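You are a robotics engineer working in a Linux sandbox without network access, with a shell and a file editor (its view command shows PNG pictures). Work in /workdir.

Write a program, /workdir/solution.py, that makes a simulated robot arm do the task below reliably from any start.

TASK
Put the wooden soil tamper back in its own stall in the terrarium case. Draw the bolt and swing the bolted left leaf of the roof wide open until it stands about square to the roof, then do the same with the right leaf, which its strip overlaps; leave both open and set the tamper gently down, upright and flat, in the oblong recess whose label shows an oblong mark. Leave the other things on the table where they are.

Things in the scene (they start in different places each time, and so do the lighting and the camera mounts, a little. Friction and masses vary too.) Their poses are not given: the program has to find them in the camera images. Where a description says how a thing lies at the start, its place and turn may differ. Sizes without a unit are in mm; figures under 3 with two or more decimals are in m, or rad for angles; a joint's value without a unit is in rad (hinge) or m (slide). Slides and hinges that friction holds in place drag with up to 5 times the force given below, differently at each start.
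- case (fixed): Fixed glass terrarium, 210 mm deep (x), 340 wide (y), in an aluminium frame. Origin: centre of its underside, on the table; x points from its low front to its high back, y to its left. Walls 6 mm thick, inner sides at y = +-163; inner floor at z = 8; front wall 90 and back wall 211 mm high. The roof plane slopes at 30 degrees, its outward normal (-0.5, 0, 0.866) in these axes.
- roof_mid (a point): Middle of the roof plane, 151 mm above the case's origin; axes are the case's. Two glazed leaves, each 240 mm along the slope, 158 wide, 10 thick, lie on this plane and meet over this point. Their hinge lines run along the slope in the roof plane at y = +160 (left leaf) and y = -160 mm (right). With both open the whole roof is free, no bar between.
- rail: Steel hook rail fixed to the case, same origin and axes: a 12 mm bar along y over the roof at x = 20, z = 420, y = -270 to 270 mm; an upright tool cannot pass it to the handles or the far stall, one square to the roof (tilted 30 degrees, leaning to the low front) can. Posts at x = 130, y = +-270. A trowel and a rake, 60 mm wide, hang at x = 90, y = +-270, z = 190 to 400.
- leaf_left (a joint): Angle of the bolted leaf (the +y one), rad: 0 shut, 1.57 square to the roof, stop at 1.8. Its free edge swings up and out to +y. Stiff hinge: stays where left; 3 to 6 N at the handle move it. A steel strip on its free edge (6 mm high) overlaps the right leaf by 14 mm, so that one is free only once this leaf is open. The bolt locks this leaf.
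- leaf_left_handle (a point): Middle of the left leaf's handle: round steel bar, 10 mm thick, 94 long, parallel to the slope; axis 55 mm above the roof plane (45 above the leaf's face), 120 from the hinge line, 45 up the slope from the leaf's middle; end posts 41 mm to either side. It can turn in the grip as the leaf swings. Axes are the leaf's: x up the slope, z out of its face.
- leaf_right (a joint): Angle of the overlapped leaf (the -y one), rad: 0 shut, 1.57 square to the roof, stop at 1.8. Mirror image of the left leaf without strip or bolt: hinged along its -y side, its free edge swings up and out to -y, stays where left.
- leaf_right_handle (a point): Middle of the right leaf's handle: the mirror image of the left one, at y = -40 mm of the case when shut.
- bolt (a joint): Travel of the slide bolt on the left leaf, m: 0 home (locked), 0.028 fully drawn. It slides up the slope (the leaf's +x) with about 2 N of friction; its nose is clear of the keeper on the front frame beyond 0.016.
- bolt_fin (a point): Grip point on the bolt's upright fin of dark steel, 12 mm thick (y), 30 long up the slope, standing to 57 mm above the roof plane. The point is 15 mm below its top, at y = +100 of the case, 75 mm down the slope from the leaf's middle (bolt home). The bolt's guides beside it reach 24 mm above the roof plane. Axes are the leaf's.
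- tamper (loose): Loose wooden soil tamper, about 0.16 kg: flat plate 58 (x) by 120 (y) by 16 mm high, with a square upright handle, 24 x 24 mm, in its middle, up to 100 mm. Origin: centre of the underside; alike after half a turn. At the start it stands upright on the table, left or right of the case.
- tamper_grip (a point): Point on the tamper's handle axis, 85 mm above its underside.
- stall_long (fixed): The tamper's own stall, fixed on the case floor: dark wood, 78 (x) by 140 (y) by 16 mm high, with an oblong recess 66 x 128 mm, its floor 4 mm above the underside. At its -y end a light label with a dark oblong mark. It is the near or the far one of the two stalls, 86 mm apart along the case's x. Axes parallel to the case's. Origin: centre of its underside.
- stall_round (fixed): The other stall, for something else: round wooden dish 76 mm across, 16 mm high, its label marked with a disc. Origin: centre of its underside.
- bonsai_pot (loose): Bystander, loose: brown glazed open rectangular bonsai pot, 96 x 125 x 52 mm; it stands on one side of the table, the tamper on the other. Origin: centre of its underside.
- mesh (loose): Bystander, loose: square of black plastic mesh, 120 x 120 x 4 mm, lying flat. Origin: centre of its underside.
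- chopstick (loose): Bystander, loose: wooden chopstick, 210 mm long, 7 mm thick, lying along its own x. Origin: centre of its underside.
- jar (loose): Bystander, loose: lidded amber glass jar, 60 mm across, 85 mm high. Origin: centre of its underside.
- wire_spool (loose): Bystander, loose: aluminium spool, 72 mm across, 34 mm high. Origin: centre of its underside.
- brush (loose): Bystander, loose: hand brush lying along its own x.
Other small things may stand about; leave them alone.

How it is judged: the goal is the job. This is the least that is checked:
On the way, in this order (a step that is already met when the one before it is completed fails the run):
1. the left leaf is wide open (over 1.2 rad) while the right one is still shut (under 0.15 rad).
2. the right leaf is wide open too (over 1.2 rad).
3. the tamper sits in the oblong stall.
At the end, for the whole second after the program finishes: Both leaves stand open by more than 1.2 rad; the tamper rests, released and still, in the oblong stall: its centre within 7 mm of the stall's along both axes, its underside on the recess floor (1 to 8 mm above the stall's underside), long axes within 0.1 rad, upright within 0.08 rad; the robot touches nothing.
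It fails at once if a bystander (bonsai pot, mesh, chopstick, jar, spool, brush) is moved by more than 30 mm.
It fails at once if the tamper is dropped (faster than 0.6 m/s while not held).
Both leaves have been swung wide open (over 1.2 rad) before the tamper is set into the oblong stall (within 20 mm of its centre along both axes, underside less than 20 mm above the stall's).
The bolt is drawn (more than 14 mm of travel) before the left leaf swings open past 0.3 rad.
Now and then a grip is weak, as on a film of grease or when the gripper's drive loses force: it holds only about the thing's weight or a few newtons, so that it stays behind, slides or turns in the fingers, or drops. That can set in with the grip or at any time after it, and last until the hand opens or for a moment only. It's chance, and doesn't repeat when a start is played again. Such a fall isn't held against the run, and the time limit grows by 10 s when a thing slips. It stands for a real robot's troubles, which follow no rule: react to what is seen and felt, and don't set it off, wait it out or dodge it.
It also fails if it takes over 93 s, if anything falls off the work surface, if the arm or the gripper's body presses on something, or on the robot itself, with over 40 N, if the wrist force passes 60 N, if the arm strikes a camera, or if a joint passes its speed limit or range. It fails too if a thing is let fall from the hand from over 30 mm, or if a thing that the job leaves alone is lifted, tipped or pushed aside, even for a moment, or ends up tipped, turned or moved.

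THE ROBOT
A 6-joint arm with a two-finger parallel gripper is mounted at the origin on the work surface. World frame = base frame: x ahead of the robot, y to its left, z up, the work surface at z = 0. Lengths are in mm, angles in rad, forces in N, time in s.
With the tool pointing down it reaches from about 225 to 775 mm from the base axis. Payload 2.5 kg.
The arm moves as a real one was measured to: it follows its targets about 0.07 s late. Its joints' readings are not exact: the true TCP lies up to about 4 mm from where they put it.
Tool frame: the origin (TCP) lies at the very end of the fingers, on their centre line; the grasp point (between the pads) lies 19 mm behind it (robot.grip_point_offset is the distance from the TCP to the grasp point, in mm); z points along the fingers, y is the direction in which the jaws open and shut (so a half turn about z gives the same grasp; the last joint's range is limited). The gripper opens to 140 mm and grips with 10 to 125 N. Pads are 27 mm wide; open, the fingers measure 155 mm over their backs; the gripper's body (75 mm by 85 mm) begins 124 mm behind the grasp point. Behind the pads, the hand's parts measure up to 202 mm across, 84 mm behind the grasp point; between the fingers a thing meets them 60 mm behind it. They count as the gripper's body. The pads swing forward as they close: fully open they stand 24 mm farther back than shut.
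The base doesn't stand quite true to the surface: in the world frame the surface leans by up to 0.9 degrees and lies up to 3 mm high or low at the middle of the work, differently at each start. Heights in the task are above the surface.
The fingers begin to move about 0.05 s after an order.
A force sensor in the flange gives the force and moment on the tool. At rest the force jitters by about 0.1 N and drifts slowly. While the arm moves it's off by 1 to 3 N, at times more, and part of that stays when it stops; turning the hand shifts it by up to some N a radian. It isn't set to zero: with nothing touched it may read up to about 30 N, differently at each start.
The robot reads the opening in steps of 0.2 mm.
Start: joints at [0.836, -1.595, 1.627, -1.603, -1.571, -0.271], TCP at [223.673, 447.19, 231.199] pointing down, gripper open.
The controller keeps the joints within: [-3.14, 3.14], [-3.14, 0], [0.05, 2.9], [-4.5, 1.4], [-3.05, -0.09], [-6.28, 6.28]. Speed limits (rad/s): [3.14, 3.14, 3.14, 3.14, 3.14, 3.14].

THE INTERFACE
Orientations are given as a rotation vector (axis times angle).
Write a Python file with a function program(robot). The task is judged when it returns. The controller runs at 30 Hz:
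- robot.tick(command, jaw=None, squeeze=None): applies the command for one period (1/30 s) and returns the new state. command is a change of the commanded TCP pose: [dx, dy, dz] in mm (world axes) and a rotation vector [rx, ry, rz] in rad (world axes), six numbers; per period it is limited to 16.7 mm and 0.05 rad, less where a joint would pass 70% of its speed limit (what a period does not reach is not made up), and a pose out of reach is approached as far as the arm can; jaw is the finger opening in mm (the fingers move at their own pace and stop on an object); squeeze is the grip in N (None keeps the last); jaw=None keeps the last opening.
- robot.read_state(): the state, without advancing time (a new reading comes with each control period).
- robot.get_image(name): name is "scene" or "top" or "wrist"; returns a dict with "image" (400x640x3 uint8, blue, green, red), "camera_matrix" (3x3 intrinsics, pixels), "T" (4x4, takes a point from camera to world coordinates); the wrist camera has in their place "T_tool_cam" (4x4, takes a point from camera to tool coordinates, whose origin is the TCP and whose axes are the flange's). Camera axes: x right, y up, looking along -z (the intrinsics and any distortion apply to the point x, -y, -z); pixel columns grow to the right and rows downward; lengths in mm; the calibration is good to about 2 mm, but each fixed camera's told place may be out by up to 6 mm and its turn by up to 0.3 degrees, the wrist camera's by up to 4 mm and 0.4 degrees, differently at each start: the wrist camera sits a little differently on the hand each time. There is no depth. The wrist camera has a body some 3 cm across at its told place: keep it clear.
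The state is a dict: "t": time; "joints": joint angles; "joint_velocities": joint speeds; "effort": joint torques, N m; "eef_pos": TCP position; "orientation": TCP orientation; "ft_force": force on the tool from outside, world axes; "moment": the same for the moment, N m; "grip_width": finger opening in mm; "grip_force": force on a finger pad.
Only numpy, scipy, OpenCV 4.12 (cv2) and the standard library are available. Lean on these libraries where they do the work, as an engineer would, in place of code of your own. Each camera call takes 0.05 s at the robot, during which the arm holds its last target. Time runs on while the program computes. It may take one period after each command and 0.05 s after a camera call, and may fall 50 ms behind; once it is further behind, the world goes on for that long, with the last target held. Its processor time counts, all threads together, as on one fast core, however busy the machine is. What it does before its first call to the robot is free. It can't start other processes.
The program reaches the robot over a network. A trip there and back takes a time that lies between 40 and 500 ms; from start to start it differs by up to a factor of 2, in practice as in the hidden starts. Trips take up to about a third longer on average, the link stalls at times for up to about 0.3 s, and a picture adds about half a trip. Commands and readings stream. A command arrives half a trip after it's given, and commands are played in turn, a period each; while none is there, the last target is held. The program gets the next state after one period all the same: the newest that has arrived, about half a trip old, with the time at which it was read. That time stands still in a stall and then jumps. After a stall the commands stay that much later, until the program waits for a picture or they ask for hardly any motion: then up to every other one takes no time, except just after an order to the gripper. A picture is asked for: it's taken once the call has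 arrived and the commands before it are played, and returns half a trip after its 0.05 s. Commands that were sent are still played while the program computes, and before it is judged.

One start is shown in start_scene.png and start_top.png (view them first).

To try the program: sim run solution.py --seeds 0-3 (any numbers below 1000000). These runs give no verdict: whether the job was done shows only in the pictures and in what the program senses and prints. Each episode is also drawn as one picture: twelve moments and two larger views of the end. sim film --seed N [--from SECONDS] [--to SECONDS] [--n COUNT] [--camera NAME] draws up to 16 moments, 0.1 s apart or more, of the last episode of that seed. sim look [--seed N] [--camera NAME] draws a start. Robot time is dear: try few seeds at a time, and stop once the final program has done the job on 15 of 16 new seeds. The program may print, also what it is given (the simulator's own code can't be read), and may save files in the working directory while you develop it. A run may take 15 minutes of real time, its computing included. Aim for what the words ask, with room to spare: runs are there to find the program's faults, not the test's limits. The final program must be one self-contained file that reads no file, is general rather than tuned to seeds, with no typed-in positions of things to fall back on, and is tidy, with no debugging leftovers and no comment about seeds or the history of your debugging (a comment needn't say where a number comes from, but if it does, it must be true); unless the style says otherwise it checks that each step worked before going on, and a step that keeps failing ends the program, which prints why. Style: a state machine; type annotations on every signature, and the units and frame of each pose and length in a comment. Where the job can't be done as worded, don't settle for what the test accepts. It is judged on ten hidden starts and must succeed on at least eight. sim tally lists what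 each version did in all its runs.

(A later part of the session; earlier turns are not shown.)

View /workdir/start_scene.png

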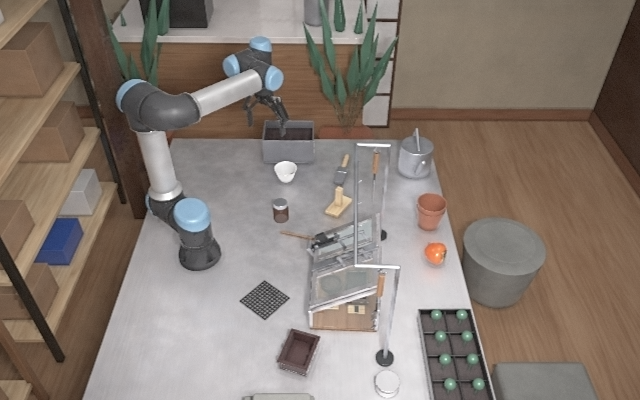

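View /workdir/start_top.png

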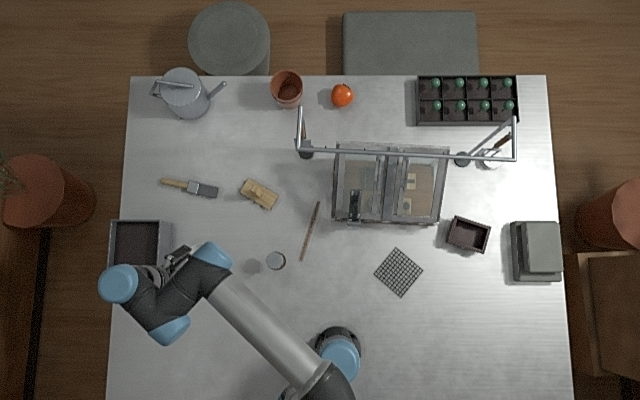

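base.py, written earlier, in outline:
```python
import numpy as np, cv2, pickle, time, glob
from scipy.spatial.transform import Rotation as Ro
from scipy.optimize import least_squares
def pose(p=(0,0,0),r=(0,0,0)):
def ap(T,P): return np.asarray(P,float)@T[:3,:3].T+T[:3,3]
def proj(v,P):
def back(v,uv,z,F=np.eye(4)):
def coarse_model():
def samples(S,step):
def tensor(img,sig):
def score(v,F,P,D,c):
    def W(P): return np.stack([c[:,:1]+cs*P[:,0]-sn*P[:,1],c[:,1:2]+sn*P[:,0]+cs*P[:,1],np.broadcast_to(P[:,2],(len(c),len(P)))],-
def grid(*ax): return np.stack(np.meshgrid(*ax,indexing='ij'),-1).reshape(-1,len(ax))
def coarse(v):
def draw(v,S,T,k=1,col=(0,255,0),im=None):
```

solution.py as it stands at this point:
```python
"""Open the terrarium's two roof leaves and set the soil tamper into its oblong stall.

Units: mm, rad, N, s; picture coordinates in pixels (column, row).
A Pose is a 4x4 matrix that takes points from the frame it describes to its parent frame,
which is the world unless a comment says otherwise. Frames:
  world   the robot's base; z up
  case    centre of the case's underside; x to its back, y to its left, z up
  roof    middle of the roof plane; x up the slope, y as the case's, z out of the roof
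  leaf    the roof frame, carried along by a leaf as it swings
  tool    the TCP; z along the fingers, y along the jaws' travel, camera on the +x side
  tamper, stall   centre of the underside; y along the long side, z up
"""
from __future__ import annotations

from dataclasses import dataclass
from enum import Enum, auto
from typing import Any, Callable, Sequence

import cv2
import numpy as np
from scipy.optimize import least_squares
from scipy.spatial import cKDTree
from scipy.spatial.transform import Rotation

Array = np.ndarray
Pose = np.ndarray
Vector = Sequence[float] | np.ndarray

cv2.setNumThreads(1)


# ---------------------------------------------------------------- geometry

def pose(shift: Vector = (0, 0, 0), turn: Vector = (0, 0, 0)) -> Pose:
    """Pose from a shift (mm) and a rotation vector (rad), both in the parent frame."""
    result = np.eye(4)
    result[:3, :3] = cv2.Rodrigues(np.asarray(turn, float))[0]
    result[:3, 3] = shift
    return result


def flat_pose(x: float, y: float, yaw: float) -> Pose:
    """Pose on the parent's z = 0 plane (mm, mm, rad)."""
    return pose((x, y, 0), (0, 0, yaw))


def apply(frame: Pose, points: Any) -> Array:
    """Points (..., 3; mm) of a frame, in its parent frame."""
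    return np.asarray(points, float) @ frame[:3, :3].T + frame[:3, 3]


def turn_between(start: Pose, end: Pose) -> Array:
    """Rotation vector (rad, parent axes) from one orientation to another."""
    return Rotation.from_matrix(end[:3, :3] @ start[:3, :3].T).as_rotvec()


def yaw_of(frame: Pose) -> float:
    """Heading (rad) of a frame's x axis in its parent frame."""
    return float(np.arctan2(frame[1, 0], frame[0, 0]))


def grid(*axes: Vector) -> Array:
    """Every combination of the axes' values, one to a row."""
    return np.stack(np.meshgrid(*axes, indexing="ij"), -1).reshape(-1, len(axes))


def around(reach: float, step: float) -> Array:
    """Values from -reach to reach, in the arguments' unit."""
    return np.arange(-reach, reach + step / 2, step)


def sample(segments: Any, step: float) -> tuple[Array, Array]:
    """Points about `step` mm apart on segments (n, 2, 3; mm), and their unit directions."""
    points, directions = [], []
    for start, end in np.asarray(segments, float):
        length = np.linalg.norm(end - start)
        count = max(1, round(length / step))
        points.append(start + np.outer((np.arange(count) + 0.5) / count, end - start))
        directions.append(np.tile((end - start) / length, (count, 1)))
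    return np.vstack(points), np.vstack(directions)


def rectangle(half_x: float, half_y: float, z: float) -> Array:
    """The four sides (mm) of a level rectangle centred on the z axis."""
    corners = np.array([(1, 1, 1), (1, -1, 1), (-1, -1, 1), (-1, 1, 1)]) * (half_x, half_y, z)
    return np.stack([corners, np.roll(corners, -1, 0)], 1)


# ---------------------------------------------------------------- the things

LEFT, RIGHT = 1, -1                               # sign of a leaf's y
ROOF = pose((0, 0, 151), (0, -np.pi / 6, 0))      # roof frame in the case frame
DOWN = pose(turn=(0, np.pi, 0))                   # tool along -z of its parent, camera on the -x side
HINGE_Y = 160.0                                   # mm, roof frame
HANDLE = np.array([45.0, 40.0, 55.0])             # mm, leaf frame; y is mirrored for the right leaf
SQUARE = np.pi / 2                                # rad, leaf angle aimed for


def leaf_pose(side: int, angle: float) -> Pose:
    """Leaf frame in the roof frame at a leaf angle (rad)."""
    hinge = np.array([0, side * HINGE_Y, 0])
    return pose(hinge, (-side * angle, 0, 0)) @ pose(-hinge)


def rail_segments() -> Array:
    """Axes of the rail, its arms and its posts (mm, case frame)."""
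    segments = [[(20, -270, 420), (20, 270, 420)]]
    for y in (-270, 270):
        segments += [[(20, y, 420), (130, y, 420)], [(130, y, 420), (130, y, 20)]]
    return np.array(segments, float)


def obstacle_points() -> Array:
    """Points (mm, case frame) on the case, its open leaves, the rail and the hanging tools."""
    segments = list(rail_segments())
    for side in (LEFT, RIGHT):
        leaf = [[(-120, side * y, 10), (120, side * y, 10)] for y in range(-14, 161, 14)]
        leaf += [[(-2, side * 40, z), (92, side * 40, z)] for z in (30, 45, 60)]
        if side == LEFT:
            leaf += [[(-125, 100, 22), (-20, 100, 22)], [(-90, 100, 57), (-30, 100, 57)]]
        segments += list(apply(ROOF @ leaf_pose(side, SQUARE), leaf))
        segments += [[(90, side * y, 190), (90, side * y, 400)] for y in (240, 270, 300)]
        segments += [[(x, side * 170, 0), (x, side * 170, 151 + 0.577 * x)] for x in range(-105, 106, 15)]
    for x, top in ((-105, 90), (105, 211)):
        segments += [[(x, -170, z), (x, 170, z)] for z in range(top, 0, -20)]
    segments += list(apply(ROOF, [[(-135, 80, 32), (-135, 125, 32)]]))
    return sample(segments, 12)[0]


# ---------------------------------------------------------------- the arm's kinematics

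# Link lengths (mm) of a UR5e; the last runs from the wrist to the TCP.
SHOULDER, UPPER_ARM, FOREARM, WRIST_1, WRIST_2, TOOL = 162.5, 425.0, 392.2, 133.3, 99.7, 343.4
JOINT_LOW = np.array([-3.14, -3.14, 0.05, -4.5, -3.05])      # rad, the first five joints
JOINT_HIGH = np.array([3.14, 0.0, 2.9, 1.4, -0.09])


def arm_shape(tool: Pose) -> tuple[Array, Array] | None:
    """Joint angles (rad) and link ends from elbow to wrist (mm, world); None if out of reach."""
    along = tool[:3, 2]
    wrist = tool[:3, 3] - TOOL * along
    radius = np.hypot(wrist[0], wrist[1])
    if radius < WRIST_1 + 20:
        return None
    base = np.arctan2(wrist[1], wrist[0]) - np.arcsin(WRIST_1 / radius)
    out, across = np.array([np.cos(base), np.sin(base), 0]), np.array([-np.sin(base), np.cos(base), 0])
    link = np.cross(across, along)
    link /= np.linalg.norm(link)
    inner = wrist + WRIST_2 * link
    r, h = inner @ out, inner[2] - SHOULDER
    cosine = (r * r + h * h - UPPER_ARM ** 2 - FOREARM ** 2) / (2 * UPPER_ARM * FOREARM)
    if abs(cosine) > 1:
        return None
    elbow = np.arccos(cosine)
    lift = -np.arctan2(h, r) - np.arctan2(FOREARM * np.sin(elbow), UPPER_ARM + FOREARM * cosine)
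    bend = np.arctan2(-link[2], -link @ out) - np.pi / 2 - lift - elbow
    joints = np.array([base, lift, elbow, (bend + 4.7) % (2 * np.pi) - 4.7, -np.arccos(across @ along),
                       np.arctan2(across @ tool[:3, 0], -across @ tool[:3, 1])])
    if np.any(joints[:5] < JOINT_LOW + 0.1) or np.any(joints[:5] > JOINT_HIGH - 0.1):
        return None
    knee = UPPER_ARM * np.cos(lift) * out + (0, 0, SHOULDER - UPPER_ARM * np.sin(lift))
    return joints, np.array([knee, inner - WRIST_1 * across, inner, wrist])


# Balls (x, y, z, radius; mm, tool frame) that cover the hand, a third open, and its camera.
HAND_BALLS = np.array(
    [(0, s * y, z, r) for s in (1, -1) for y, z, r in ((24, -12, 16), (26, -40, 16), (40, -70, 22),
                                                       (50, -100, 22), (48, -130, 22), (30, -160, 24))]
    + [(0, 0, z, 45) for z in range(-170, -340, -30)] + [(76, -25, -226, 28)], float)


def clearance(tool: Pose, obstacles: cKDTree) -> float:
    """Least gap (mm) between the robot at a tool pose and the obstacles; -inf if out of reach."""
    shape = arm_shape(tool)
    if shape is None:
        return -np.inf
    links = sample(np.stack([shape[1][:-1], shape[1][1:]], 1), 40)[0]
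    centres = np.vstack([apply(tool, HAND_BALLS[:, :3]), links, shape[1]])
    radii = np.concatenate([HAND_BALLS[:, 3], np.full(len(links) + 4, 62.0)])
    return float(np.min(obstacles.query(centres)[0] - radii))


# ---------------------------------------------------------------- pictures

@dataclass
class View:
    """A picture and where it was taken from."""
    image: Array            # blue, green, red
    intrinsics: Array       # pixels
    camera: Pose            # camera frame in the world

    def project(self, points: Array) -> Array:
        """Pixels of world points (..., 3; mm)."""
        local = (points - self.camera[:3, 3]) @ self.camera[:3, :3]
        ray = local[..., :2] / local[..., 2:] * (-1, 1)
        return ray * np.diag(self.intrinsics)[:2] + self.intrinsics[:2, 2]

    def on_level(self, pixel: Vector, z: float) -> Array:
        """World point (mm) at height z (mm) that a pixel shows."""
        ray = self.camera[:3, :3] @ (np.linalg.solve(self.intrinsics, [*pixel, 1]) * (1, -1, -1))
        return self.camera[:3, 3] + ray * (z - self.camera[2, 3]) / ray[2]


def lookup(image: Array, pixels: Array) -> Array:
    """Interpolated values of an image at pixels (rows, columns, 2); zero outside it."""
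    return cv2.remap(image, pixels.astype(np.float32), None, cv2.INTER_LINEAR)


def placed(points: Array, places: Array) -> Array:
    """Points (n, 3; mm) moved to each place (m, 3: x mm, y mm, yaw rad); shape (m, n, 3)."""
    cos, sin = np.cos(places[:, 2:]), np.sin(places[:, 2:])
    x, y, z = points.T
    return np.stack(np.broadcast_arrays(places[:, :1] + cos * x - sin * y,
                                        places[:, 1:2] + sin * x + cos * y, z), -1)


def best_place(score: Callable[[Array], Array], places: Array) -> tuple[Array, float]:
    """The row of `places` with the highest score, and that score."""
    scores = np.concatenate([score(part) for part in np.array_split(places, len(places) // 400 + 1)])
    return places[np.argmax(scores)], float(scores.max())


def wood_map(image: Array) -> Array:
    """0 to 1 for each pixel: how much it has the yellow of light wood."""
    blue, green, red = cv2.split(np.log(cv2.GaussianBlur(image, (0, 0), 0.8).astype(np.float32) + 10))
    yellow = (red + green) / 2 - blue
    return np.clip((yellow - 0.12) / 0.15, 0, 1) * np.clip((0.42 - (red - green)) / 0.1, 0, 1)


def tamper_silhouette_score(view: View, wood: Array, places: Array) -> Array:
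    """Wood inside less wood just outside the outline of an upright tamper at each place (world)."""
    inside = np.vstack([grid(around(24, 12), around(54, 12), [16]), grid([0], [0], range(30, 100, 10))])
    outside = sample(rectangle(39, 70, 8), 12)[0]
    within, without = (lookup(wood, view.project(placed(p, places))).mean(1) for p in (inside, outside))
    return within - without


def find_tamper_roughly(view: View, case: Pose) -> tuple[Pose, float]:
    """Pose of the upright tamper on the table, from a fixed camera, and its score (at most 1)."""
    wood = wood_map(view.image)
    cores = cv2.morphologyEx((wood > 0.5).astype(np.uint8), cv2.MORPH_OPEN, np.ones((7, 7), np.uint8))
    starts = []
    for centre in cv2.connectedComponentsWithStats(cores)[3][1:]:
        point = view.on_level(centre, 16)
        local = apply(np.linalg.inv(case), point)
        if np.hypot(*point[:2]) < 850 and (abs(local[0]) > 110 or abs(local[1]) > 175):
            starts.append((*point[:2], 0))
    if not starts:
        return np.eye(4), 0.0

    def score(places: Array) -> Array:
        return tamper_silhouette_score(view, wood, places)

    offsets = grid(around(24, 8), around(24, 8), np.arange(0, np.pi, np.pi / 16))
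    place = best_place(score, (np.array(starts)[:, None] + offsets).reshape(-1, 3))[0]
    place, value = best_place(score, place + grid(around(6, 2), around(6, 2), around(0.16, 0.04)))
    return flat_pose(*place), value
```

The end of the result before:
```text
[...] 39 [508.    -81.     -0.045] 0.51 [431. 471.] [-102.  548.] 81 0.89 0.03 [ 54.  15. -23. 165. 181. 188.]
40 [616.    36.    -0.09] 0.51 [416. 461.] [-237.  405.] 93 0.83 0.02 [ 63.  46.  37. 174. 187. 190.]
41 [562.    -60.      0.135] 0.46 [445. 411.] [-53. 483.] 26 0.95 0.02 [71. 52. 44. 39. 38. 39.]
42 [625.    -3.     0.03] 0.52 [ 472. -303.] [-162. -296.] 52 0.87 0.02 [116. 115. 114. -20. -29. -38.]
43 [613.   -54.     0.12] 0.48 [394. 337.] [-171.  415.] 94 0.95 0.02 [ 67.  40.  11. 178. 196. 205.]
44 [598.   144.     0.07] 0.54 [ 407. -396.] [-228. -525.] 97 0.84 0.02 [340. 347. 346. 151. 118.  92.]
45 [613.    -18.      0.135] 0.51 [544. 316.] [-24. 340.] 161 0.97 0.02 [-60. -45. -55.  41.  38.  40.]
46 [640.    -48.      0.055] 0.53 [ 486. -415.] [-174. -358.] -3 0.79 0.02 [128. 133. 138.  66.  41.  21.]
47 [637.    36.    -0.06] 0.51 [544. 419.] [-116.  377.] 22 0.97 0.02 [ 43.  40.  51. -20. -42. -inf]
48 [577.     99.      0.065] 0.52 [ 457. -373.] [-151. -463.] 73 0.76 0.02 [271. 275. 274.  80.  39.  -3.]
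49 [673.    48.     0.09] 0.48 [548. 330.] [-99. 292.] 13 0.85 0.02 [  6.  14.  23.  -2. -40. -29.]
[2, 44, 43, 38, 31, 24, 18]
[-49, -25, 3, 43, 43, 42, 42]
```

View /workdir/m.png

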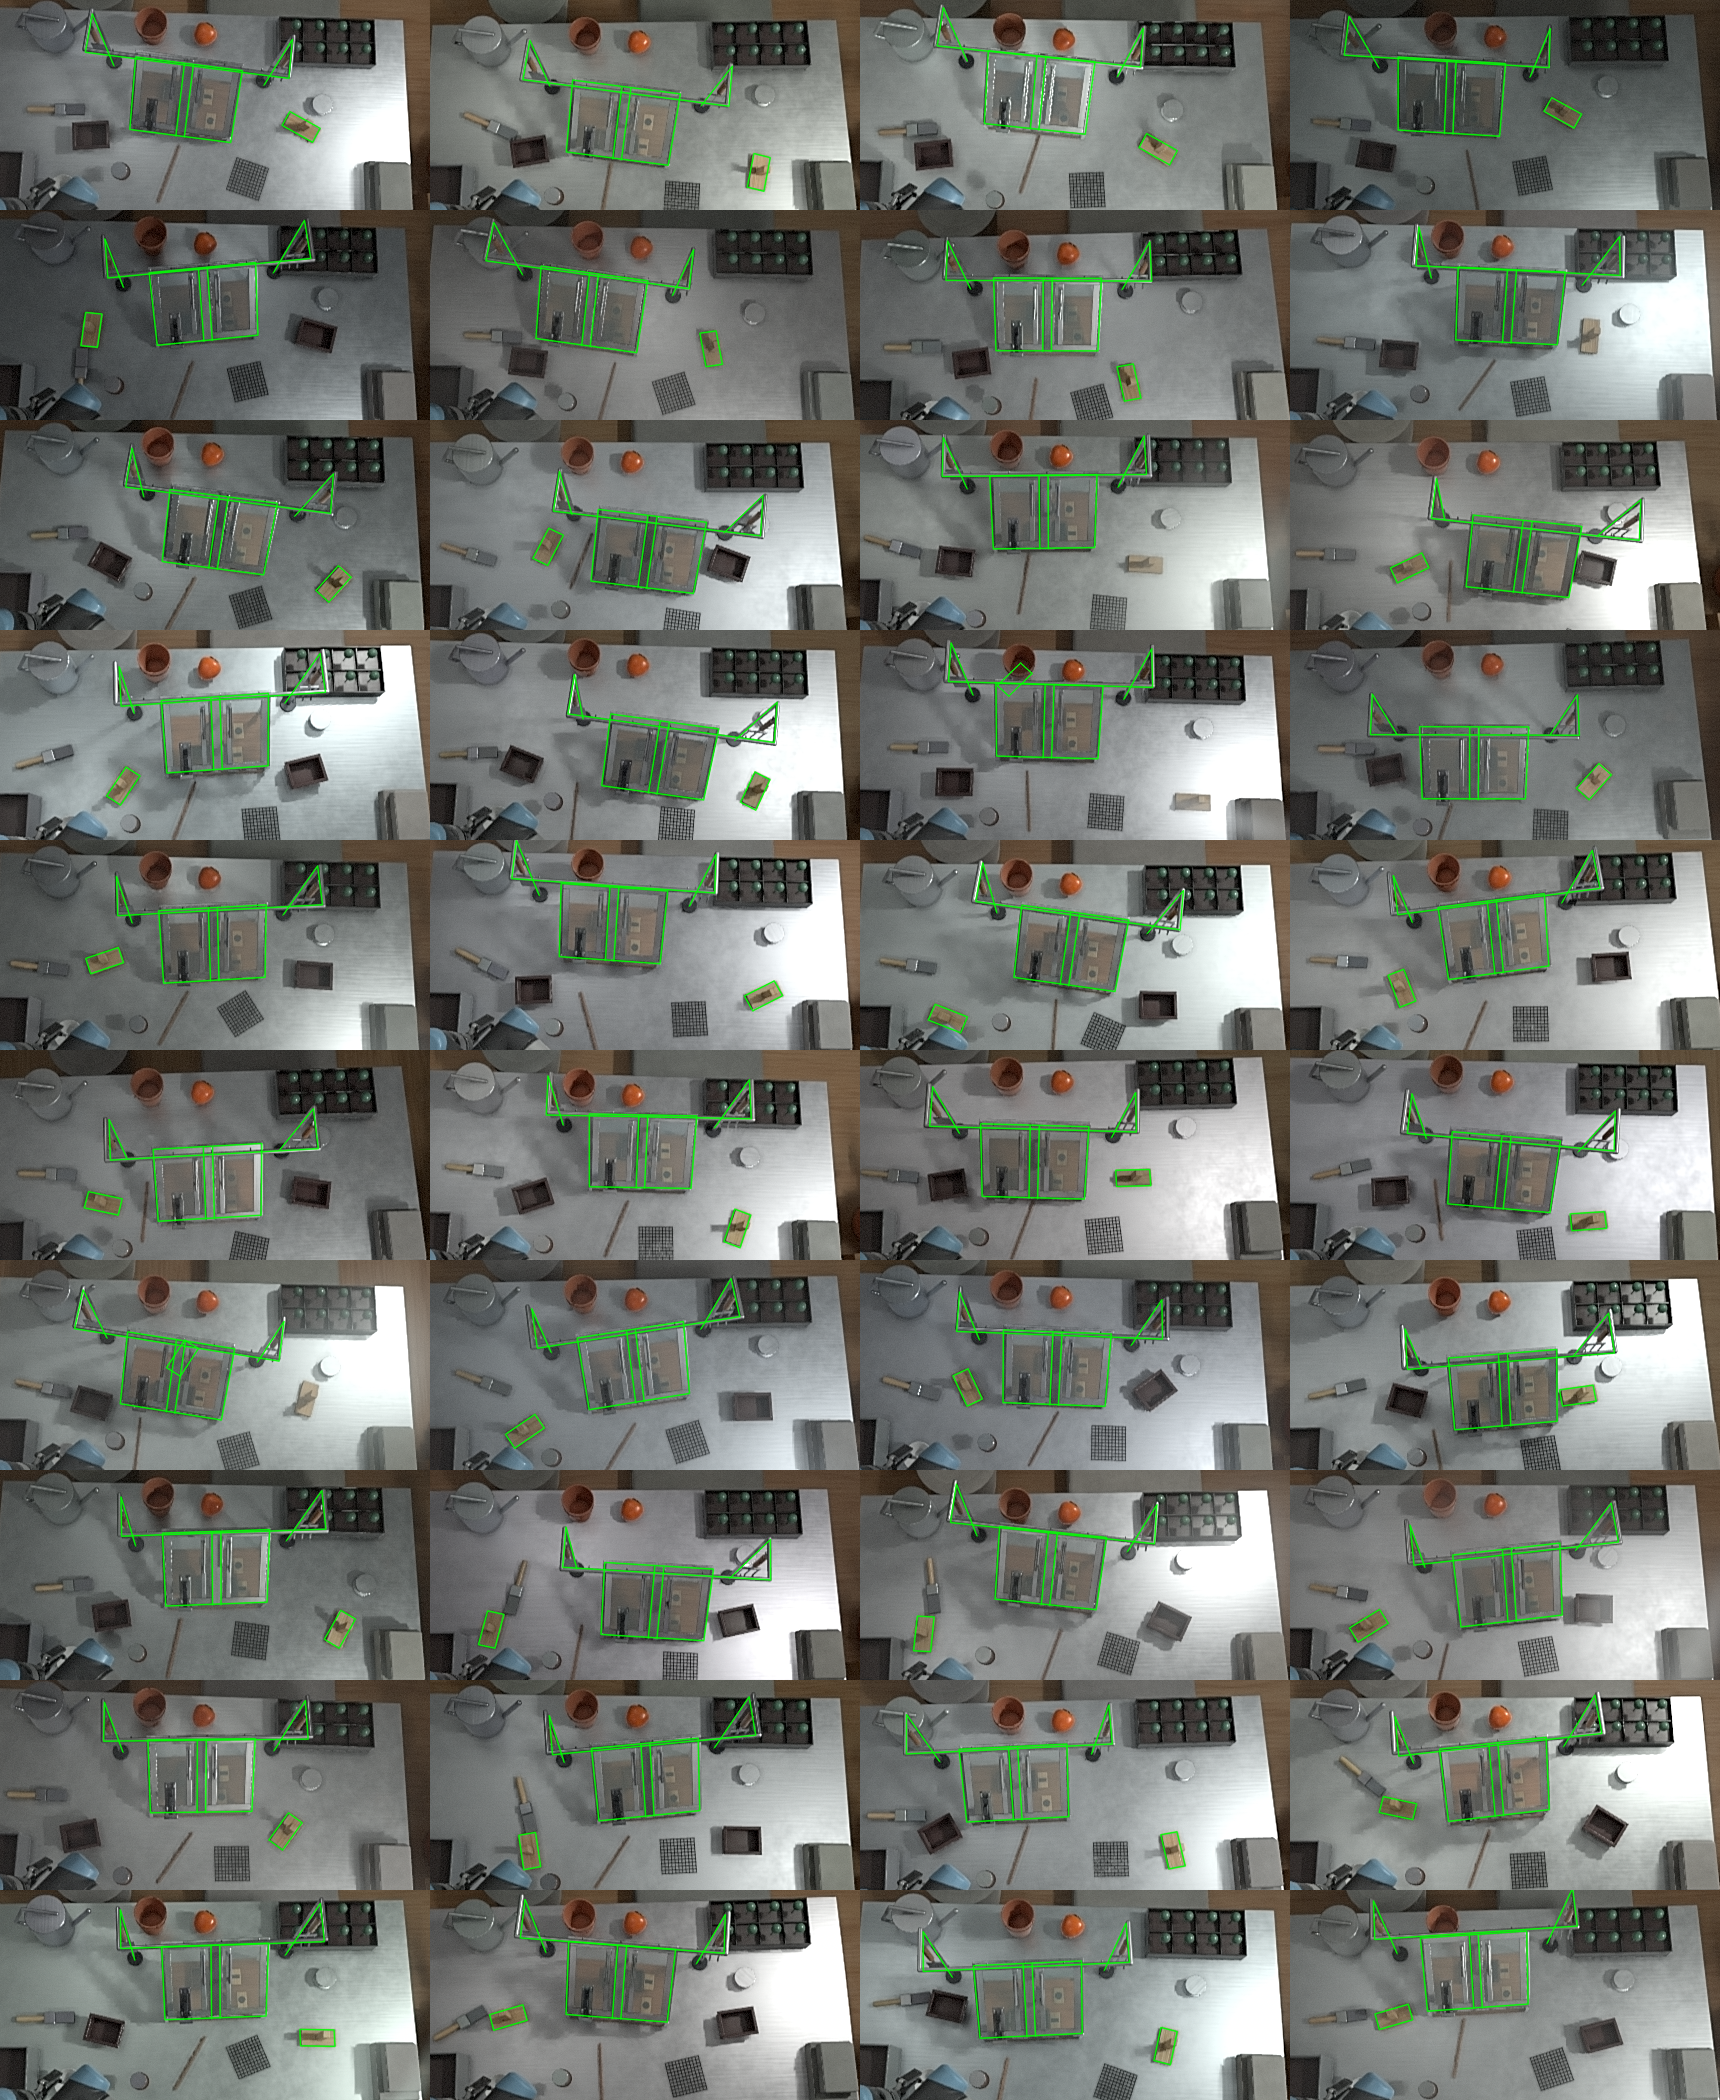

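```bash
cd /workdir; python3 - <<'E'
s=open('solution.py').read()
s=s.replace("bend = np.arctan2(-link[2], -link @ out) - np.pi / 2 - lift - elbow","bend = np.arctan2(link[2], -link @ out) - np.pi / 2 - lift - elbow")
s=s.replace("np.arctan2(across @ tool[:3, 0], -across @ tool[:3, 1])","np.arctan2(-across @ tool[:3, 0], -across @ tool[:3, 1])")
s=s.replace("from scipy.optimize","from scipy.ndimage import convolve1d\nfrom scipy.optimize").replace("import Rotation","import Rotation, Slerp")
a=s.index("def wood_map");
s=s[:a]+'''def edge_field(image: Array, blur: float) -> Array:
    """Direction of the nearby edges, as cosine and sine of twice their normal's angle; blur in pixels."""
    light = np.log(cv2.cvtColor(image, cv2.COLOR_BGR2GRAY).astype(np.float32) + 20)
    dx, dy = cv2.Sobel(light, -1, 1, 0, scale=1 / 8), cv2.Sobel(light, -1, 0, 1, scale=1 / 8)
    strength = dx * dx + dy * dy + 0.02 ** 2
    return cv2.GaussianBlur(cv2.merge([(dx * dx - dy * dy) / strength, 2 * dx * dy / strength]), (0, 0), blur)


def edge_score(view: View, field: Array, points: Array, ahead: Array) -> Array:
    """How well each row of world points (mm), on lines that run on to `ahead`, lies on edges (-1 to 1)."""
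    pixels = view.project(points)
    dx, dy = np.moveaxis(view.project(ahead) - pixels, -1, 0)
    seen = lookup(field, pixels)
    return ((seen[..., 0] * (dy * dy - dx * dx) - seen[..., 1] * 2 * dx * dy) / (dx * dx + dy * dy)).mean(1)


def search_edges(views: list[View], segments: Array, places: Array, step: float, blur: float,
                 parent: Pose = np.eye(4)) -> tuple[Array, float]:
    """The place (in `parent`) at which segments (mm), sampled every `step` mm, best lie on edges."""
    points, directions = sample(segments, step)
    local = [View(v.image, v.intrinsics, np.linalg.inv(parent) @ v.camera) for v in views]
    fields = [edge_field(v.image, blur) for v in views]

    def score(part: Array) -> Array:
        here, ahead = placed(points, part), placed(points + directions, part)
        return np.mean([edge_score(v, f, here, ahead) for v, f in zip(local, fields)], 0)

    return best_place(score, places)


def nearest_edges(light: Array, pixels: Array, along: Array, reach: float) -> tuple[Array, Array, Array]:
    """Edge pixels within `reach` pixels across the given lines, the lines' normals, and which were found."""
    along = along / np.linalg.norm(along, axis=1, keepdims=True)
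    normal = along[:, ::-1] * (-1, 1)
    offsets = around(reach + 1, 0.5)
    patch = grid(offsets, around(4, 1))
    strips = lookup(light, pixels[:, None] + patch[:, :1] * normal[:, None] + patch[:, 1:] * along[:, None])
    profile = strips.reshape(len(pixels), len(offsets), -1, 3).mean(2)
    slope = np.linalg.norm(profile[:, 2:] - profile[:, :-2], axis=2)
    offsets = offsets[1:-1]
    peak = np.argmax((slope * np.exp(-0.5 * (offsets / reach) ** 2))[:, 1:-1], 1) + 1
    before, top, after = (slope[np.arange(len(peak)), peak + k] for k in (-1, 0, 1))
    found = (top >= before) & (top >= after) & (top > 0.035)
    found &= np.all((pixels > 10) & (pixels < np.array(light.shape[1::-1]) - 10), 1)
    shift = offsets[peak] + 0.25 * (before - after) / np.minimum(before + after - 2 * top, -1e-6)
    return pixels + shift[:, None] * normal, normal, found


@dataclass
class Outline:
    """Edges of a model in one picture."""
    image: Array
    segments: Array                             # mm, the model's frame
    pixels: Callable[[Array, Array], Array]     # (parameters, points of the model) to pixels
    step: float = 15.0                          # mm between the points that are matched


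def fit_outlines(outlines: list[Outline], start: Array, spread: Vector,
                 reaches: Vector = (4, 3, 2)) -> tuple[Array, float]:
    """Parameters, expected within `spread` of zero, that put the outlines on edges; share of points that fit."""
    spread = np.asarray(spread, float)
    lights = [cv2.GaussianBlur(np.log(o.image.astype(np.float32) + 20), (0, 0), 0.7) for o in outlines]
    samples = [sample(o.segments, o.step) for o in outlines]
    scaled = start / spread
    matches: list[tuple[Outline, Array, Array, Array]] = []

    def misfit(values: Array) -> Array:
        return np.concatenate([((o.pixels(values * spread, points) - edges) * normals).sum(1)
                               for o, points, edges, normals in matches])

    def residuals(values: Array) -> Array:
        error = misfit(values)
        return np.concatenate([np.sign(error) * np.sqrt(np.log1p((error / 0.7) ** 2)), values])

    for reach in reaches:
        matches.clear()
        for outline, light, (points, directions) in zip(outlines, lights, samples):
            here, ahead = (outline.pixels(scaled * spread, p) for p in (points, points + directions))
            edges, normals, found = nearest_edges(light, here, ahead - here, reach)
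            matches.append((outline, points[found], edges[found], normals[found]))
        scaled = least_squares(residuals, scaled, max_nfev=10, ftol=1e-4).x
    return scaled * spread, float(np.sum(abs(misfit(scaled)) < 1) / sum(len(s[0]) for s in samples))


# ---------------------------------------------------------------- finding the case and its leaves

def find_case_roughly(top: View, scene: View) -> tuple[Pose, float]:
    """Pose of the case from the fixed cameras, by its rail and roof, and its score."""
    segments = np.vstack([rail_segments(), apply(ROOF, rectangle(120, 168, 5))])
    places = grid(np.arange(400, 780, 12), around(240, 12), around(0.4, 0.05))
    place = search_edges([top], segments, places, 60, 2.0)[0]
    places = place + grid(around(24, 4), around(28, 4), around(0.06, 0.015))
    place, score = search_edges([top, scene], segments, places, 30, 1.2)
    return flat_pose(*place), score


def shut_roof_segments() -> Array:
    """Edges (mm, case frame) of the shut leaves' frames and strip, and the foot of the front wall."""
    segments = [[(-115, y, 16), (115, y, 16)] for y in (-14, 12)]
    segments += [[(-100, -135, 10), (-100, -55, 10)], [(-100, 52, 10), (-100, 78, 10)],
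                 [(-120, -155, 10), (-120, -20, 10)], [(-120, 20, 10), (-120, 75, 10)]]
    for s in (LEFT, RIGHT):
        segments += [[(-95, s * y, 10), (end, s * y, 10)] for y, end in ((160, 95), (140, 95), (48, -10),
                                                                         (32, -10), (22, 95))]
        segments += [[(x, s * 55, 10), (x, s * 135, 10)] for x in (100, 120)]
    return np.vstack([apply(ROOF, segments), [[(-106, -160, 0), (-106, 160, 0)]]])


def pad_segments() -> Array:
    """Outline (mm, tool frame) of the fully open pads as the wrist camera sees it."""
    corners = np.array([(-12.2, 70, -55), (-12.2, 70, -24), (12.2, 70, -24), (12.2, 77, -24), (12.2, 77, -55)])
    one = np.stack([corners[:-1], corners[1:]], 1)
    return np.vstack([one, one * (1, -1, 1)])


def find_case(views: list[View], mount: Pose, rough: Pose) -> tuple[Pose, Pose, float]:
    """Case pose, correction of the wrist camera (camera frame) and share of fitting edges.

    The views show the shut roof and the open pads; `mount` is the camera in the tool frame.
    """
    in_hand = [View(v.image, v.intrinsics, mount) for v in views]
    shift = search_edges(in_hand, pad_segments(), grid(around(9, 0.5), around(9, 0.5), [0]), 3, 0.8)[0]
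    shift = -mount[:3, :3].T @ shift
    shifted = [View(v.image, v.intrinsics, v.camera @ pose(shift)) for v in views]
    roof = shut_roof_segments()
    place = search_edges(shifted, roof, grid(around(24, 3), around(24, 3), around(0.06, 0.015)), 40, 1.3, rough)[0]
    case = rough @ flat_pose(*place)

    def seen(view: View, of_case: bool) -> Callable[[Array, Array], Array]:
        def pixels(x: Array, points: Array) -> Array:
            moved = View(view.image, view.intrinsics, view.camera @ pose(x[6:9], x[9:]))
            return moved.project(apply(case @ pose(x[:3], x[3:6]), points) if of_case else points)
        return pixels

    outlines = [Outline(v.image, roof, seen(v, True)) for v in shifted]
    outlines += [Outline(v.image, pad_segments(), seen(v, False), 5) for v in in_hand_shifted(in_hand, shift)]
    x, share = fit_outlines(outlines, np.zeros(12), [10, 10, 4, 0.008, 0.008, 0.03] + [2] * 3 + [0.004] * 3)
    return case @ pose(x[:3], x[3:6]), pose(shift) @ pose(x[6:9], x[9:]), share


def in_hand_shifted(views, shift):
    return [View(v.image, v.intrinsics, v.camera @ pose(shift)) for v in views]


def find_leaf_angle(view: View, roof: Pose, side: int) -> tuple[float, float]:
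    """Angle (rad) of a leaf, from a view down onto the roof, and its score."""
    angles = np.arange(0, 1.82, 0.01)
    eye = apply(np.linalg.inv(roof), view.camera[:3, 3])
    edges = [[(-95, y, 0), (95, y, 0)] for y in (2, 22, 32, 48)]
    edges += [[(x, 5, 0), (x, 140, 0)] for x in (-120, -100, 100, 120)]
    points, directions = sample(np.array(edges) * (1, side, 1), 8)
    here, ahead = [], []
    for angle in angles:
        leaf = leaf_pose(side, angle)
        outer_face_seen = apply(np.linalg.inv(leaf), eye)[2] > 5
        face = roof @ leaf @ pose((0, 0, 10 * outer_face_seen))
        here.append(apply(face, points))
        ahead.append(apply(face, points + directions))
    scores = edge_score(view, edge_field(view.image, 1.2), np.array(here), np.array(ahead))
    return float(angles[np.argmax(scores)]), float(scores.max())


# ---------------------------------------------------------------- finding the tamper and its stall

'''+s[a:]+'''

# ---------------------------------------------------------------- moving the arm

PERIOD = 1 / 30                                   # s
GRASP_POINT = 19.0                                # mm behind the TCP
JAW_OPEN = 140.0                                  # mm


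class StepFailed(Exception):
    """A step did not work; `resume` is the state to go on from, None to repeat the step."""

    def __init__(self, reason: str, resume: State | None = None) -> None:
        super().__init__(reason)
        self.resume = resume


def interpolate(waypoints: list[Pose], at: Array) -> Array:
    """Poses at fractional waypoint numbers along straight lines through the waypoints."""
    stack, knots = np.array(waypoints), np.arange(len(waypoints))
    poses = np.tile(np.eye(4), (len(at), 1, 1))
    poses[:, :3, :3] = Slerp(knots, Rotation.from_matrix(stack[:, :3, :3]))(at).as_matrix()
    poses[:, :3, 3] = np.stack([np.interp(at, knots, stack[:, k, 3]) for k in range(3)], 1)
    return poses


def trajectory(waypoints: list[Pose], speed: float) -> Array:
    """A tool pose for each period: smooth, within `speed` (mm/s) and well within the joints' speeds."""
    at = np.linspace(0, len(waypoints) - 1, 12 * len(waypoints) - 11)
    poses = interpolate(waypoints, at)
    shapes = [arm_shape(p) for p in poses]
    if any(shape is None for shape in shapes):
        raise StepFailed("the path leaves the arm's reach")
    joints = np.unwrap([shape[0] for shape in shapes], axis=0)
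    durations = np.max([np.linalg.norm(np.diff(poses[:, :3, 3], axis=0), axis=1) / speed,
                        [np.linalg.norm(turn_between(a, b)) / 1.2 for a, b in zip(poses, poses[1:])],
                        abs(np.diff(joints, axis=0)).max(1) / 1.6], 0)
    times = np.concatenate([[0], np.cumsum(durations + 1e-6)])
    window = np.hanning(15 if speed > 150 else 9)
    margin = len(window) // 2 * PERIOD
    poses = interpolate(waypoints, np.interp(np.arange(-margin, times[-1] + margin, PERIOD), times, at))
    poses = convolve1d(poses, window / window.sum(), axis=0, mode="nearest")
    poses[:, :3, :3] = Rotation.from_matrix(poses[:, :3, :3]).as_matrix()
    poses[-1] = waypoints[-1]
    return poses


class Arm:
    """The robot, commanded by absolute tool poses (world)."""

    def __init__(self, robot: Any) -> None:
        self.robot = robot
        self.state = robot.read_state()
        self.target = self.tool
        self.mount = np.eye(4)                    # wrist camera in the tool frame, as told
        self.mount_correction = np.eye(4)         # true camera frame in the told one
        self.force_zero = np.zeros(3)             # N, tool frame
        self.zero_force(1)

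    @property
    def tool(self) -> Pose:
        """Measured tool pose."""
        return pose(self.state["eef_pos"], self.state["orientation"])

    @property
    def force(self) -> Array:
        """Force on the tool (N, world) since the last zeroing."""
        return self.state["ft_force"] - self.tool[:3, :3] @ self.force_zero

    @property
    def opening(self) -> float:
        """Gap between the pads (mm)."""
        return float(self.state["grip_width"])

    def send(self, target: Pose, jaw: float | None = None, squeeze: float | None = None) -> None:
        """One period towards a tool pose, with an opening (mm) and a grip (N) if they change."""
        command = np.concatenate([target[:3, 3] - self.target[:3, 3], turn_between(self.target, target)])
        self.state = self.robot.tick(command, jaw=jaw, squeeze=squeeze)
        self.target = target

    def hold(self, periods: int, jaw: float | None = None, squeeze: float | None = None) -> None:
        """Stay put for some periods."""
        for _ in range(periods):
            self.send(self.target, jaw, squeeze)

    def settle(self) -> None:
        """Wait until the arm has come to rest on its target."""
        for _ in range(30):
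            self.hold(1)
            if (np.linalg.norm(self.state["eef_pos"] - self.target[:3, 3]) < 0.4
                    and np.max(np.abs(self.state["joint_velocities"])) < 0.01):
                return

    def zero_force(self, periods: int = 4) -> None:
        """Take the present force, with nothing touched, as zero."""
        readings = []
        for _ in range(periods):
            self.hold(1)
            readings.append(self.tool[:3, :3].T @ self.state["ft_force"])
        self.force_zero = np.mean(readings, 0)

    def move(self, *waypoints: Pose, speed: float = 350, jaw: float | None = None,
             watch: Callable[[], None] | None = None) -> None:
        """Go through the waypoints at up to `speed` (mm/s); back off and fail on meeting something."""
        poses = trajectory([self.target, *waypoints], speed)
        usual = self.force
        for index, target in enumerate(poses):
            self.send(target, jaw)
            if np.linalg.norm(self.force - usual) > 20:
                for earlier in poses[max(0, index - 14):index][::-1]:
                    self.send(earlier)
                raise StepFailed("the hand met something on its way")
            usual += 0.03 * (self.force - usual)
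            if watch:
                watch()

    def give_way(self, axes: Array, periods: int) -> None:
        """Yield to the force along the given world axes (rows) for some periods."""
        for _ in range(periods):
            self.send(pose(yielding(axes @ self.force, 1.5) @ axes) @ self.target)

    def grip(self, thickness: float, squeeze: float) -> None:
        """Close gently on something `thickness` mm thick, centre on it, and grip with `squeeze` N."""
        self.settle()
        self.zero_force()
        across = self.target[:3, 1][None]
        for jaw in np.arange(self.opening, thickness - 8, -2.0):
            self.hold(1, jaw, 10)
        self.hold(1, 0)
        self.give_way(across, 10)
        self.hold(1, 0, squeeze)
        self.give_way(across, 10)
        if abs(self.opening - thickness) > 5:
            raise StepFailed(f"the fingers closed to {self.opening:.0f} mm, not {thickness:.0f} mm")

    def open_to(self, jaw: float) -> None:
        """Open the fingers to at least `jaw` mm and wait for them."""
        for _ in range(45):
            if self.opening > jaw - 1.5:
                return
            self.hold(1, jaw)

    def fixed_view(self, name: str) -> View:
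        """A picture from a fixed camera."""
        shot = self.robot.get_image(name)
        return View(shot["image"], shot["camera_matrix"], shot["T"])

    def wrist_view(self) -> View:
        """A picture from the wrist camera, with the arm at rest."""
        self.settle()
        shot = self.robot.get_image("wrist")
        self.hold(1)
        self.mount = shot["T_tool_cam"]
        return View(shot["image"], shot["camera_matrix"], self.tool @ self.mount @ self.mount_correction)


def yielding(force: Array, dead_band: float) -> Array:
    """Shift (mm) for one period that relieves a force (N) beyond the dead band (N)."""
    return np.clip(0.012 * (force - np.clip(force, -dead_band, dead_band)), -0.3, 0.3)


# ---------------------------------------------------------------- the job

class State(Enum):
    SURVEY = auto()
    LOCATE_CASE = auto()
    DRAW_BOLT = auto()
    OPEN_LEFT = auto()
    OPEN_RIGHT = auto()
    LOCATE_STALL = auto()
    DONE = auto()


def handle_grasp(side: int, angle: float, outward: float = 0.0, uphill: float = 0.0) -> Pose:
    """Tool pose (roof frame) on a leaf's handle at a leaf angle (rad).

    The tool follows only part of the swing; the bar turns in the grip. `outward` (from the hinge)
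    and `uphill` (along it) are offsets in mm.
    """
    hinge = np.array([HANDLE[0], side * HINGE_Y, 0])
    arm = apply(leaf_pose(side, angle), HANDLE * (1, side, 1)) - hinge
    bar = hinge + arm * (1 + outward / np.linalg.norm(arm)) + (uphill, 0, 0)
    return pose(bar, (-side * 0.4 * angle, 0, 0)) @ DOWN @ pose((0, 0, GRASP_POINT + 4))


def backed(tool: Pose, distance: float) -> Pose:
    """A tool pose drawn back along the fingers by `distance` mm."""
    return tool @ pose((0, 0, -distance))


class Job:
    """The state machine: each state's method does its step, checks it and names the next state."""

    def __init__(self, robot: Any) -> None:
        self.arm = Arm(robot)
        self.case = np.eye(4)
        self.leaf_angles = {LEFT: 0.0, RIGHT: 0.0}     # rad
        self.fin = -75.0                               # mm up the slope, roof frame

    @property
    def roof(self) -> Pose:
        """Roof frame in the world."""
        return self.case @ ROOF

    def over_roof(self, uphill: float, y: float, height: float) -> Pose:
        """Tool pose (world) square to the roof, with the TCP at a point (mm) of the roof frame."""
        return self.roof @ pose((uphill, y, height)) @ DOWN

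    def survey(self) -> State:
        """Find the case from the fixed cameras."""
        self.case, score = find_case_roughly(self.arm.fixed_view("top"), self.arm.fixed_view("scene"))
        print('rough', self.case[:3,3], yaw_of(self.case), score)
        if score < 0.2:
            raise StepFailed("the fixed cameras do not show the case")
        return State.LOCATE_CASE

    def locate_case(self) -> State:
        """Measure the case, and the wrist camera's true place, from two close views."""
        arm = self.arm
        first = self.over_roof(-10, 60, 170) @ pose(turn=(0, 0, 0.9))
        raised = arm.target.copy()
        raised[2, 3] = 330
        arm.move(raised, first, jaw=JAW_OPEN)
        views = [arm.wrist_view()]
        arm.move(self.over_roof(0, 30, 110))
        views.append(arm.wrist_view())
        case, correction, share = find_case(views, arm.mount, self.case)
        print('fine', case[:3,3], Rotation.from_matrix(case[:3,:3]).as_rotvec(), correction[:3,3], share)
        if share < 0.35:
            raise StepFailed("the roof's edges do not fit the wrist pictures", State.SURVEY)
        self.case, arm.mount_correction = case, correction
        return State.DRAW_BOLT

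    def draw_bolt(self) -> State:
        """Grip the fin and slide it up the slope until the bolt's end stop is felt."""
        arm, uphill = self.arm, self.roof[:3, 0]
        grasp = self.over_roof(self.fin, 100, 31)
        arm.move(backed(grasp, 50), jaw=36)
        arm.move(grasp, speed=100)
        try:
            arm.grip(12, 25)
            start, stopped = arm.target[:3, 3], False
            while not stopped and arm.opening > 6 and (travel := (arm.target[:3, 3] - start) @ uphill) < 45:
                near_stop = self.fin + travel > -53 or -arm.force @ uphill > 12
                sideways = self.roof[:3, 1:3].T
                arm.send(pose((10 if near_stop else 30) * PERIOD * uphill
                              + yielding(sideways @ arm.force, 2) @ sideways) @ arm.target)
                stopped = -arm.force @ uphill > 17
            reached = apply(np.linalg.inv(self.roof), arm.state["eef_pos"])[0]
            print('bolt', stopped, reached)
            arm.move(pose(-1.5 * uphill) @ arm.target, speed=30)
        finally:
            arm.open_to(36)
            arm.move(backed(arm.target, 55), speed=150)
        self.fin = -61.0
        if not stopped or reached < -75 + 20:
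            raise StepFailed("the bolt did not come to its end stop")
        return State.OPEN_LEFT

    def swing(self, side: int) -> None:
        """Swing the gripped leaf up to square, yielding to every force but the one along the arc."""
        arm, roof, angle = self.arm, self.roof, self.leaf_angles[side]
        grip_offset = arm.target[:3, 3] - (roof @ handle_grasp(side, angle))[:3, 3]
        offsets, rate = np.zeros(2), 0.0               # mm outward and uphill; rad/s
        while angle < SQUARE and arm.opening > 5:
            here = roof @ handle_grasp(side, angle)
            axes = np.array([(roof @ handle_grasp(side, angle, *unit))[:3, 3] - here[:3, 3] for unit in np.eye(2)])
            load = np.linalg.norm(arm.force)
            if load > 48:
                break
            wanted = min(0.45, 0.08 + 2 * (SQUARE - angle), np.interp(load, (30, 42), (0.45, 0.05)))
            rate = min(wanted, rate + 0.4 * PERIOD)
            angle += rate * PERIOD
            offsets += yielding(axes @ arm.force, 4)
            arm.send(pose(grip_offset) @ roof @ handle_grasp(side, angle, *offsets))
        print('swing', angle, offsets, grip_offset)
        arm.hold(3)
        arm.give_way(np.eye(3), 8)

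    def open_leaf(self, side: int) -> None:
        """Open a leaf by its handle, let go, and check its angle from above."""
        arm = self.arm
        grasp = self.roof @ handle_grasp(side, self.leaf_angles[side])
        arm.move(backed(grasp, 55), jaw=34)
        arm.move(grasp, speed=100)
        try:
            arm.grip(10, 70)
            self.swing(side)
        finally:
            arm.open_to(32)
            clear = backed(arm.target, 45)
            arm.move(clear, speed=150)
            above = np.linalg.inv(self.roof) @ clear
            above[2, 3] = 215
            arm.move(self.roof @ above, self.over_roof(20, 0, 215), jaw=JAW_OPEN)
        angle, score = find_leaf_angle(arm.wrist_view(), self.roof, side)
        print('leaf', angle, score)
        self.leaf_angles[side] = angle
        if angle < 1.4:
            raise StepFailed(f"the leaf stands at {angle:.2f} rad")

    def open_left(self) -> State:
        self.open_leaf(LEFT)
        return State.OPEN_RIGHT

    def open_right(self) -> State:
        self.open_leaf(RIGHT)
        return State.LOCATE_STALL

    def locate_stall(self) -> State:
        self.arm.fixed_view("top"), self.arm.fixed_view("scene")
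        for x, z, t in ((-10, 230, .35), (0, 170, .35), (10, 120, .45)):
            self.arm.move(self.case @ pose((x, 0, z), (0, -t, 0)) @ DOWN)
            self.arm.wrist_view()
        return State.DONE


def program(robot: Any) -> None:
    job = Job(robot)
    state = State.SURVEY
    while state is not State.DONE:
        print(f"{job.arm.state['t']:5.1f} s  {state.name}")
        try:
            state = getattr(job, state.name.lower())()
        except StepFailed as failure:
            print(failure)
            return
'''
open('solution.py','w').write(s)
E
cat > wrap.py <<'E'

import pickle as _pk, time as _tm, traceback as _tb
np.set_printoptions(precision=3,suppress=True,linewidth=170)
_program=program
class _R:
    def __init__(s,r): s.r=r;s.log=[];s.ims=[];s.grip_point_offset=r.grip_point_offset
    def read_state(s): return s.r.read_state()
    def tick(s,c,jaw=None,squeeze=None):
        st=s.r.tick(c,jaw=jaw,squeeze=squeeze);s.log.append((np.array(c),jaw,squeeze,st));return st
    def get_image(s,n):
        im=s.r.get_image(n);s.ims.append((n,im,s.r.read_state()));return im
def program(robot):
    r=_R(robot)
    try: _program(r)
    except Exception: print(_tb.format_exc())
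    finally:
        f='d/run_%d.pk'%(int(_tm.time()*1000)%10**9);print('LOG',f);_pk.dump((r.log,r.ims),open(f,'wb'))
E
cat > t4.py <<'E'
import solution as S
from base import *
for fn in sorted(glob.glob('d/p2*')):
    D=pickle.load(open(fn,'rb'));mk=lambda v:S.View(v['image'],v['camera_matrix'],v['T'])
    t=time.process_time();C,sc=S.find_case_roughly(mk(D['top']),mk(D['scene']));print(C[:3,3],S.yaw_of(C),sc,time.process_time()-t)
    for I in((1,2),(1,4),(2,5)):
        t=time.process_time();c,k,sh=S.find_case([mk(D['w'][i]) for i in I],D['w'][0]['T_tool_cam'],C)
        print(c[:3,3],Ro.from_matrix(c[:3,:3]).as_rotvec(),k[:3,3],Ro.from_matrix(k[:3,:3]).as_rotvec(),round(sh,2),time.process_time()-t)
    v=mk(D['w'][2]);v.camera=v.camera@k;print([S.find_leaf_angle(v,c@S.ROOF,s) for s in(1,-1)])
for v in D['w']: print(v['s']['joints'],S.arm_shape(v['tool'])[0])
E
python3 t4.py
```

```text
[560. -92.   0.] -0.1150000000000001 0.4696940852401009 0.363132888
[562.57  -92.761  -0.834] [ 0.003  0.002 -0.11 ] [ 0.932  3.528 -2.506] [0.001 0.002 0.005] 0.76 0.2879773700000001
[562.889 -93.315  -0.962] [ 0.004  0.003 -0.112] [ 1.004  3.784 -2.653] [-0.001  0.002  0.003] 0.77 0.2710864179999999
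[562.171 -93.57   -1.086] [ 0.002  0.004 -0.114] [ 2.061  3.588 -2.108] [0.001 0.006 0.003] 0.78 0.30173530699999995
[(0.02, 0.5033675251100056), (0.0, 0.4794637011386478)]
[584.  68.   0.] -0.15000000000000008 0.4524454055694386 0.2742477560000003
[583.483  68.674   3.698] [ 0.004  0.008 -0.131] [-0.682  2.978 -3.838] [ 0.002 -0.005  0.001] 0.77 0.28500172200000007
[584.304  67.41    3.547] [ 0.001  0.006 -0.13 ] [-0.848  3.711 -4.341] [-0.002 -0.006  0.001] 0.73 0.3322838480000003
[583.606  67.175   3.372] [ 0.002  0.008 -0.136] [ 1.068  3.508 -3.577] [ 0.001  0.002 -0.001] 0.76 0.33899392000000006
[(0.01, 0.4862809337638734), (0.0, 0.47619721034800705)]
[524. -48.   0.] 0.1199999999999998 0.4964556178302987 0.314078061
[528.07  -54.789  -1.65 ] [-0.008 -0.006  0.146] [ 4.29   2.363 -3.522] [ 0.004  0.001 -0.   ] 0.76 0.3343295399999997
[526.232 -55.911  -1.005] [-0.009  0.002  0.144] [ 5.182  2.661 -3.306] [ 0.001  0.005 -0.   ] 0.75 0.3510783439999994
[524.062 -55.613  -0.266] [-0.009  0.012  0.148] [ 4.694  2.265 -2.951] [0.003 0.003 0.001] 0.75 0.3594477629999995
[(0.01, 0.5203238186070038), (0.0, 0.5368321482020295)]
[ 0.836 -1.595  1.627 -1.604 -1.571 -0.271] [ 0.837 -1.594  1.626 -1.603 -1.571 -0.27 ]
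[-0.872 -2.346  2.098 -1.631 -1.141 -2.86 ] [-0.867 -2.344  2.097 -1.635 -1.142 -2.855]
[-0.808 -2.208  2.128 -1.827 -1.161 -3.994] [-0.804 -2.206  2.127 -1.83  -1.162  2.293]
[-0.481 -2.275  2.371 -2.112 -1.286 -3.673] [-0.477 -2.273  2.37  -2.115 -1.288  2.614]
[-0.69  -1.937  2.072 -2.087 -1.202 -3.875] [-0.687 -1.935  2.07  -2.088 -1.203  2.411]
[-0.495 -1.837  1.936 -1.961 -1.373 -3.722] [-0.493 -1.836  1.934 -1.961 -1.374  2.563]
```

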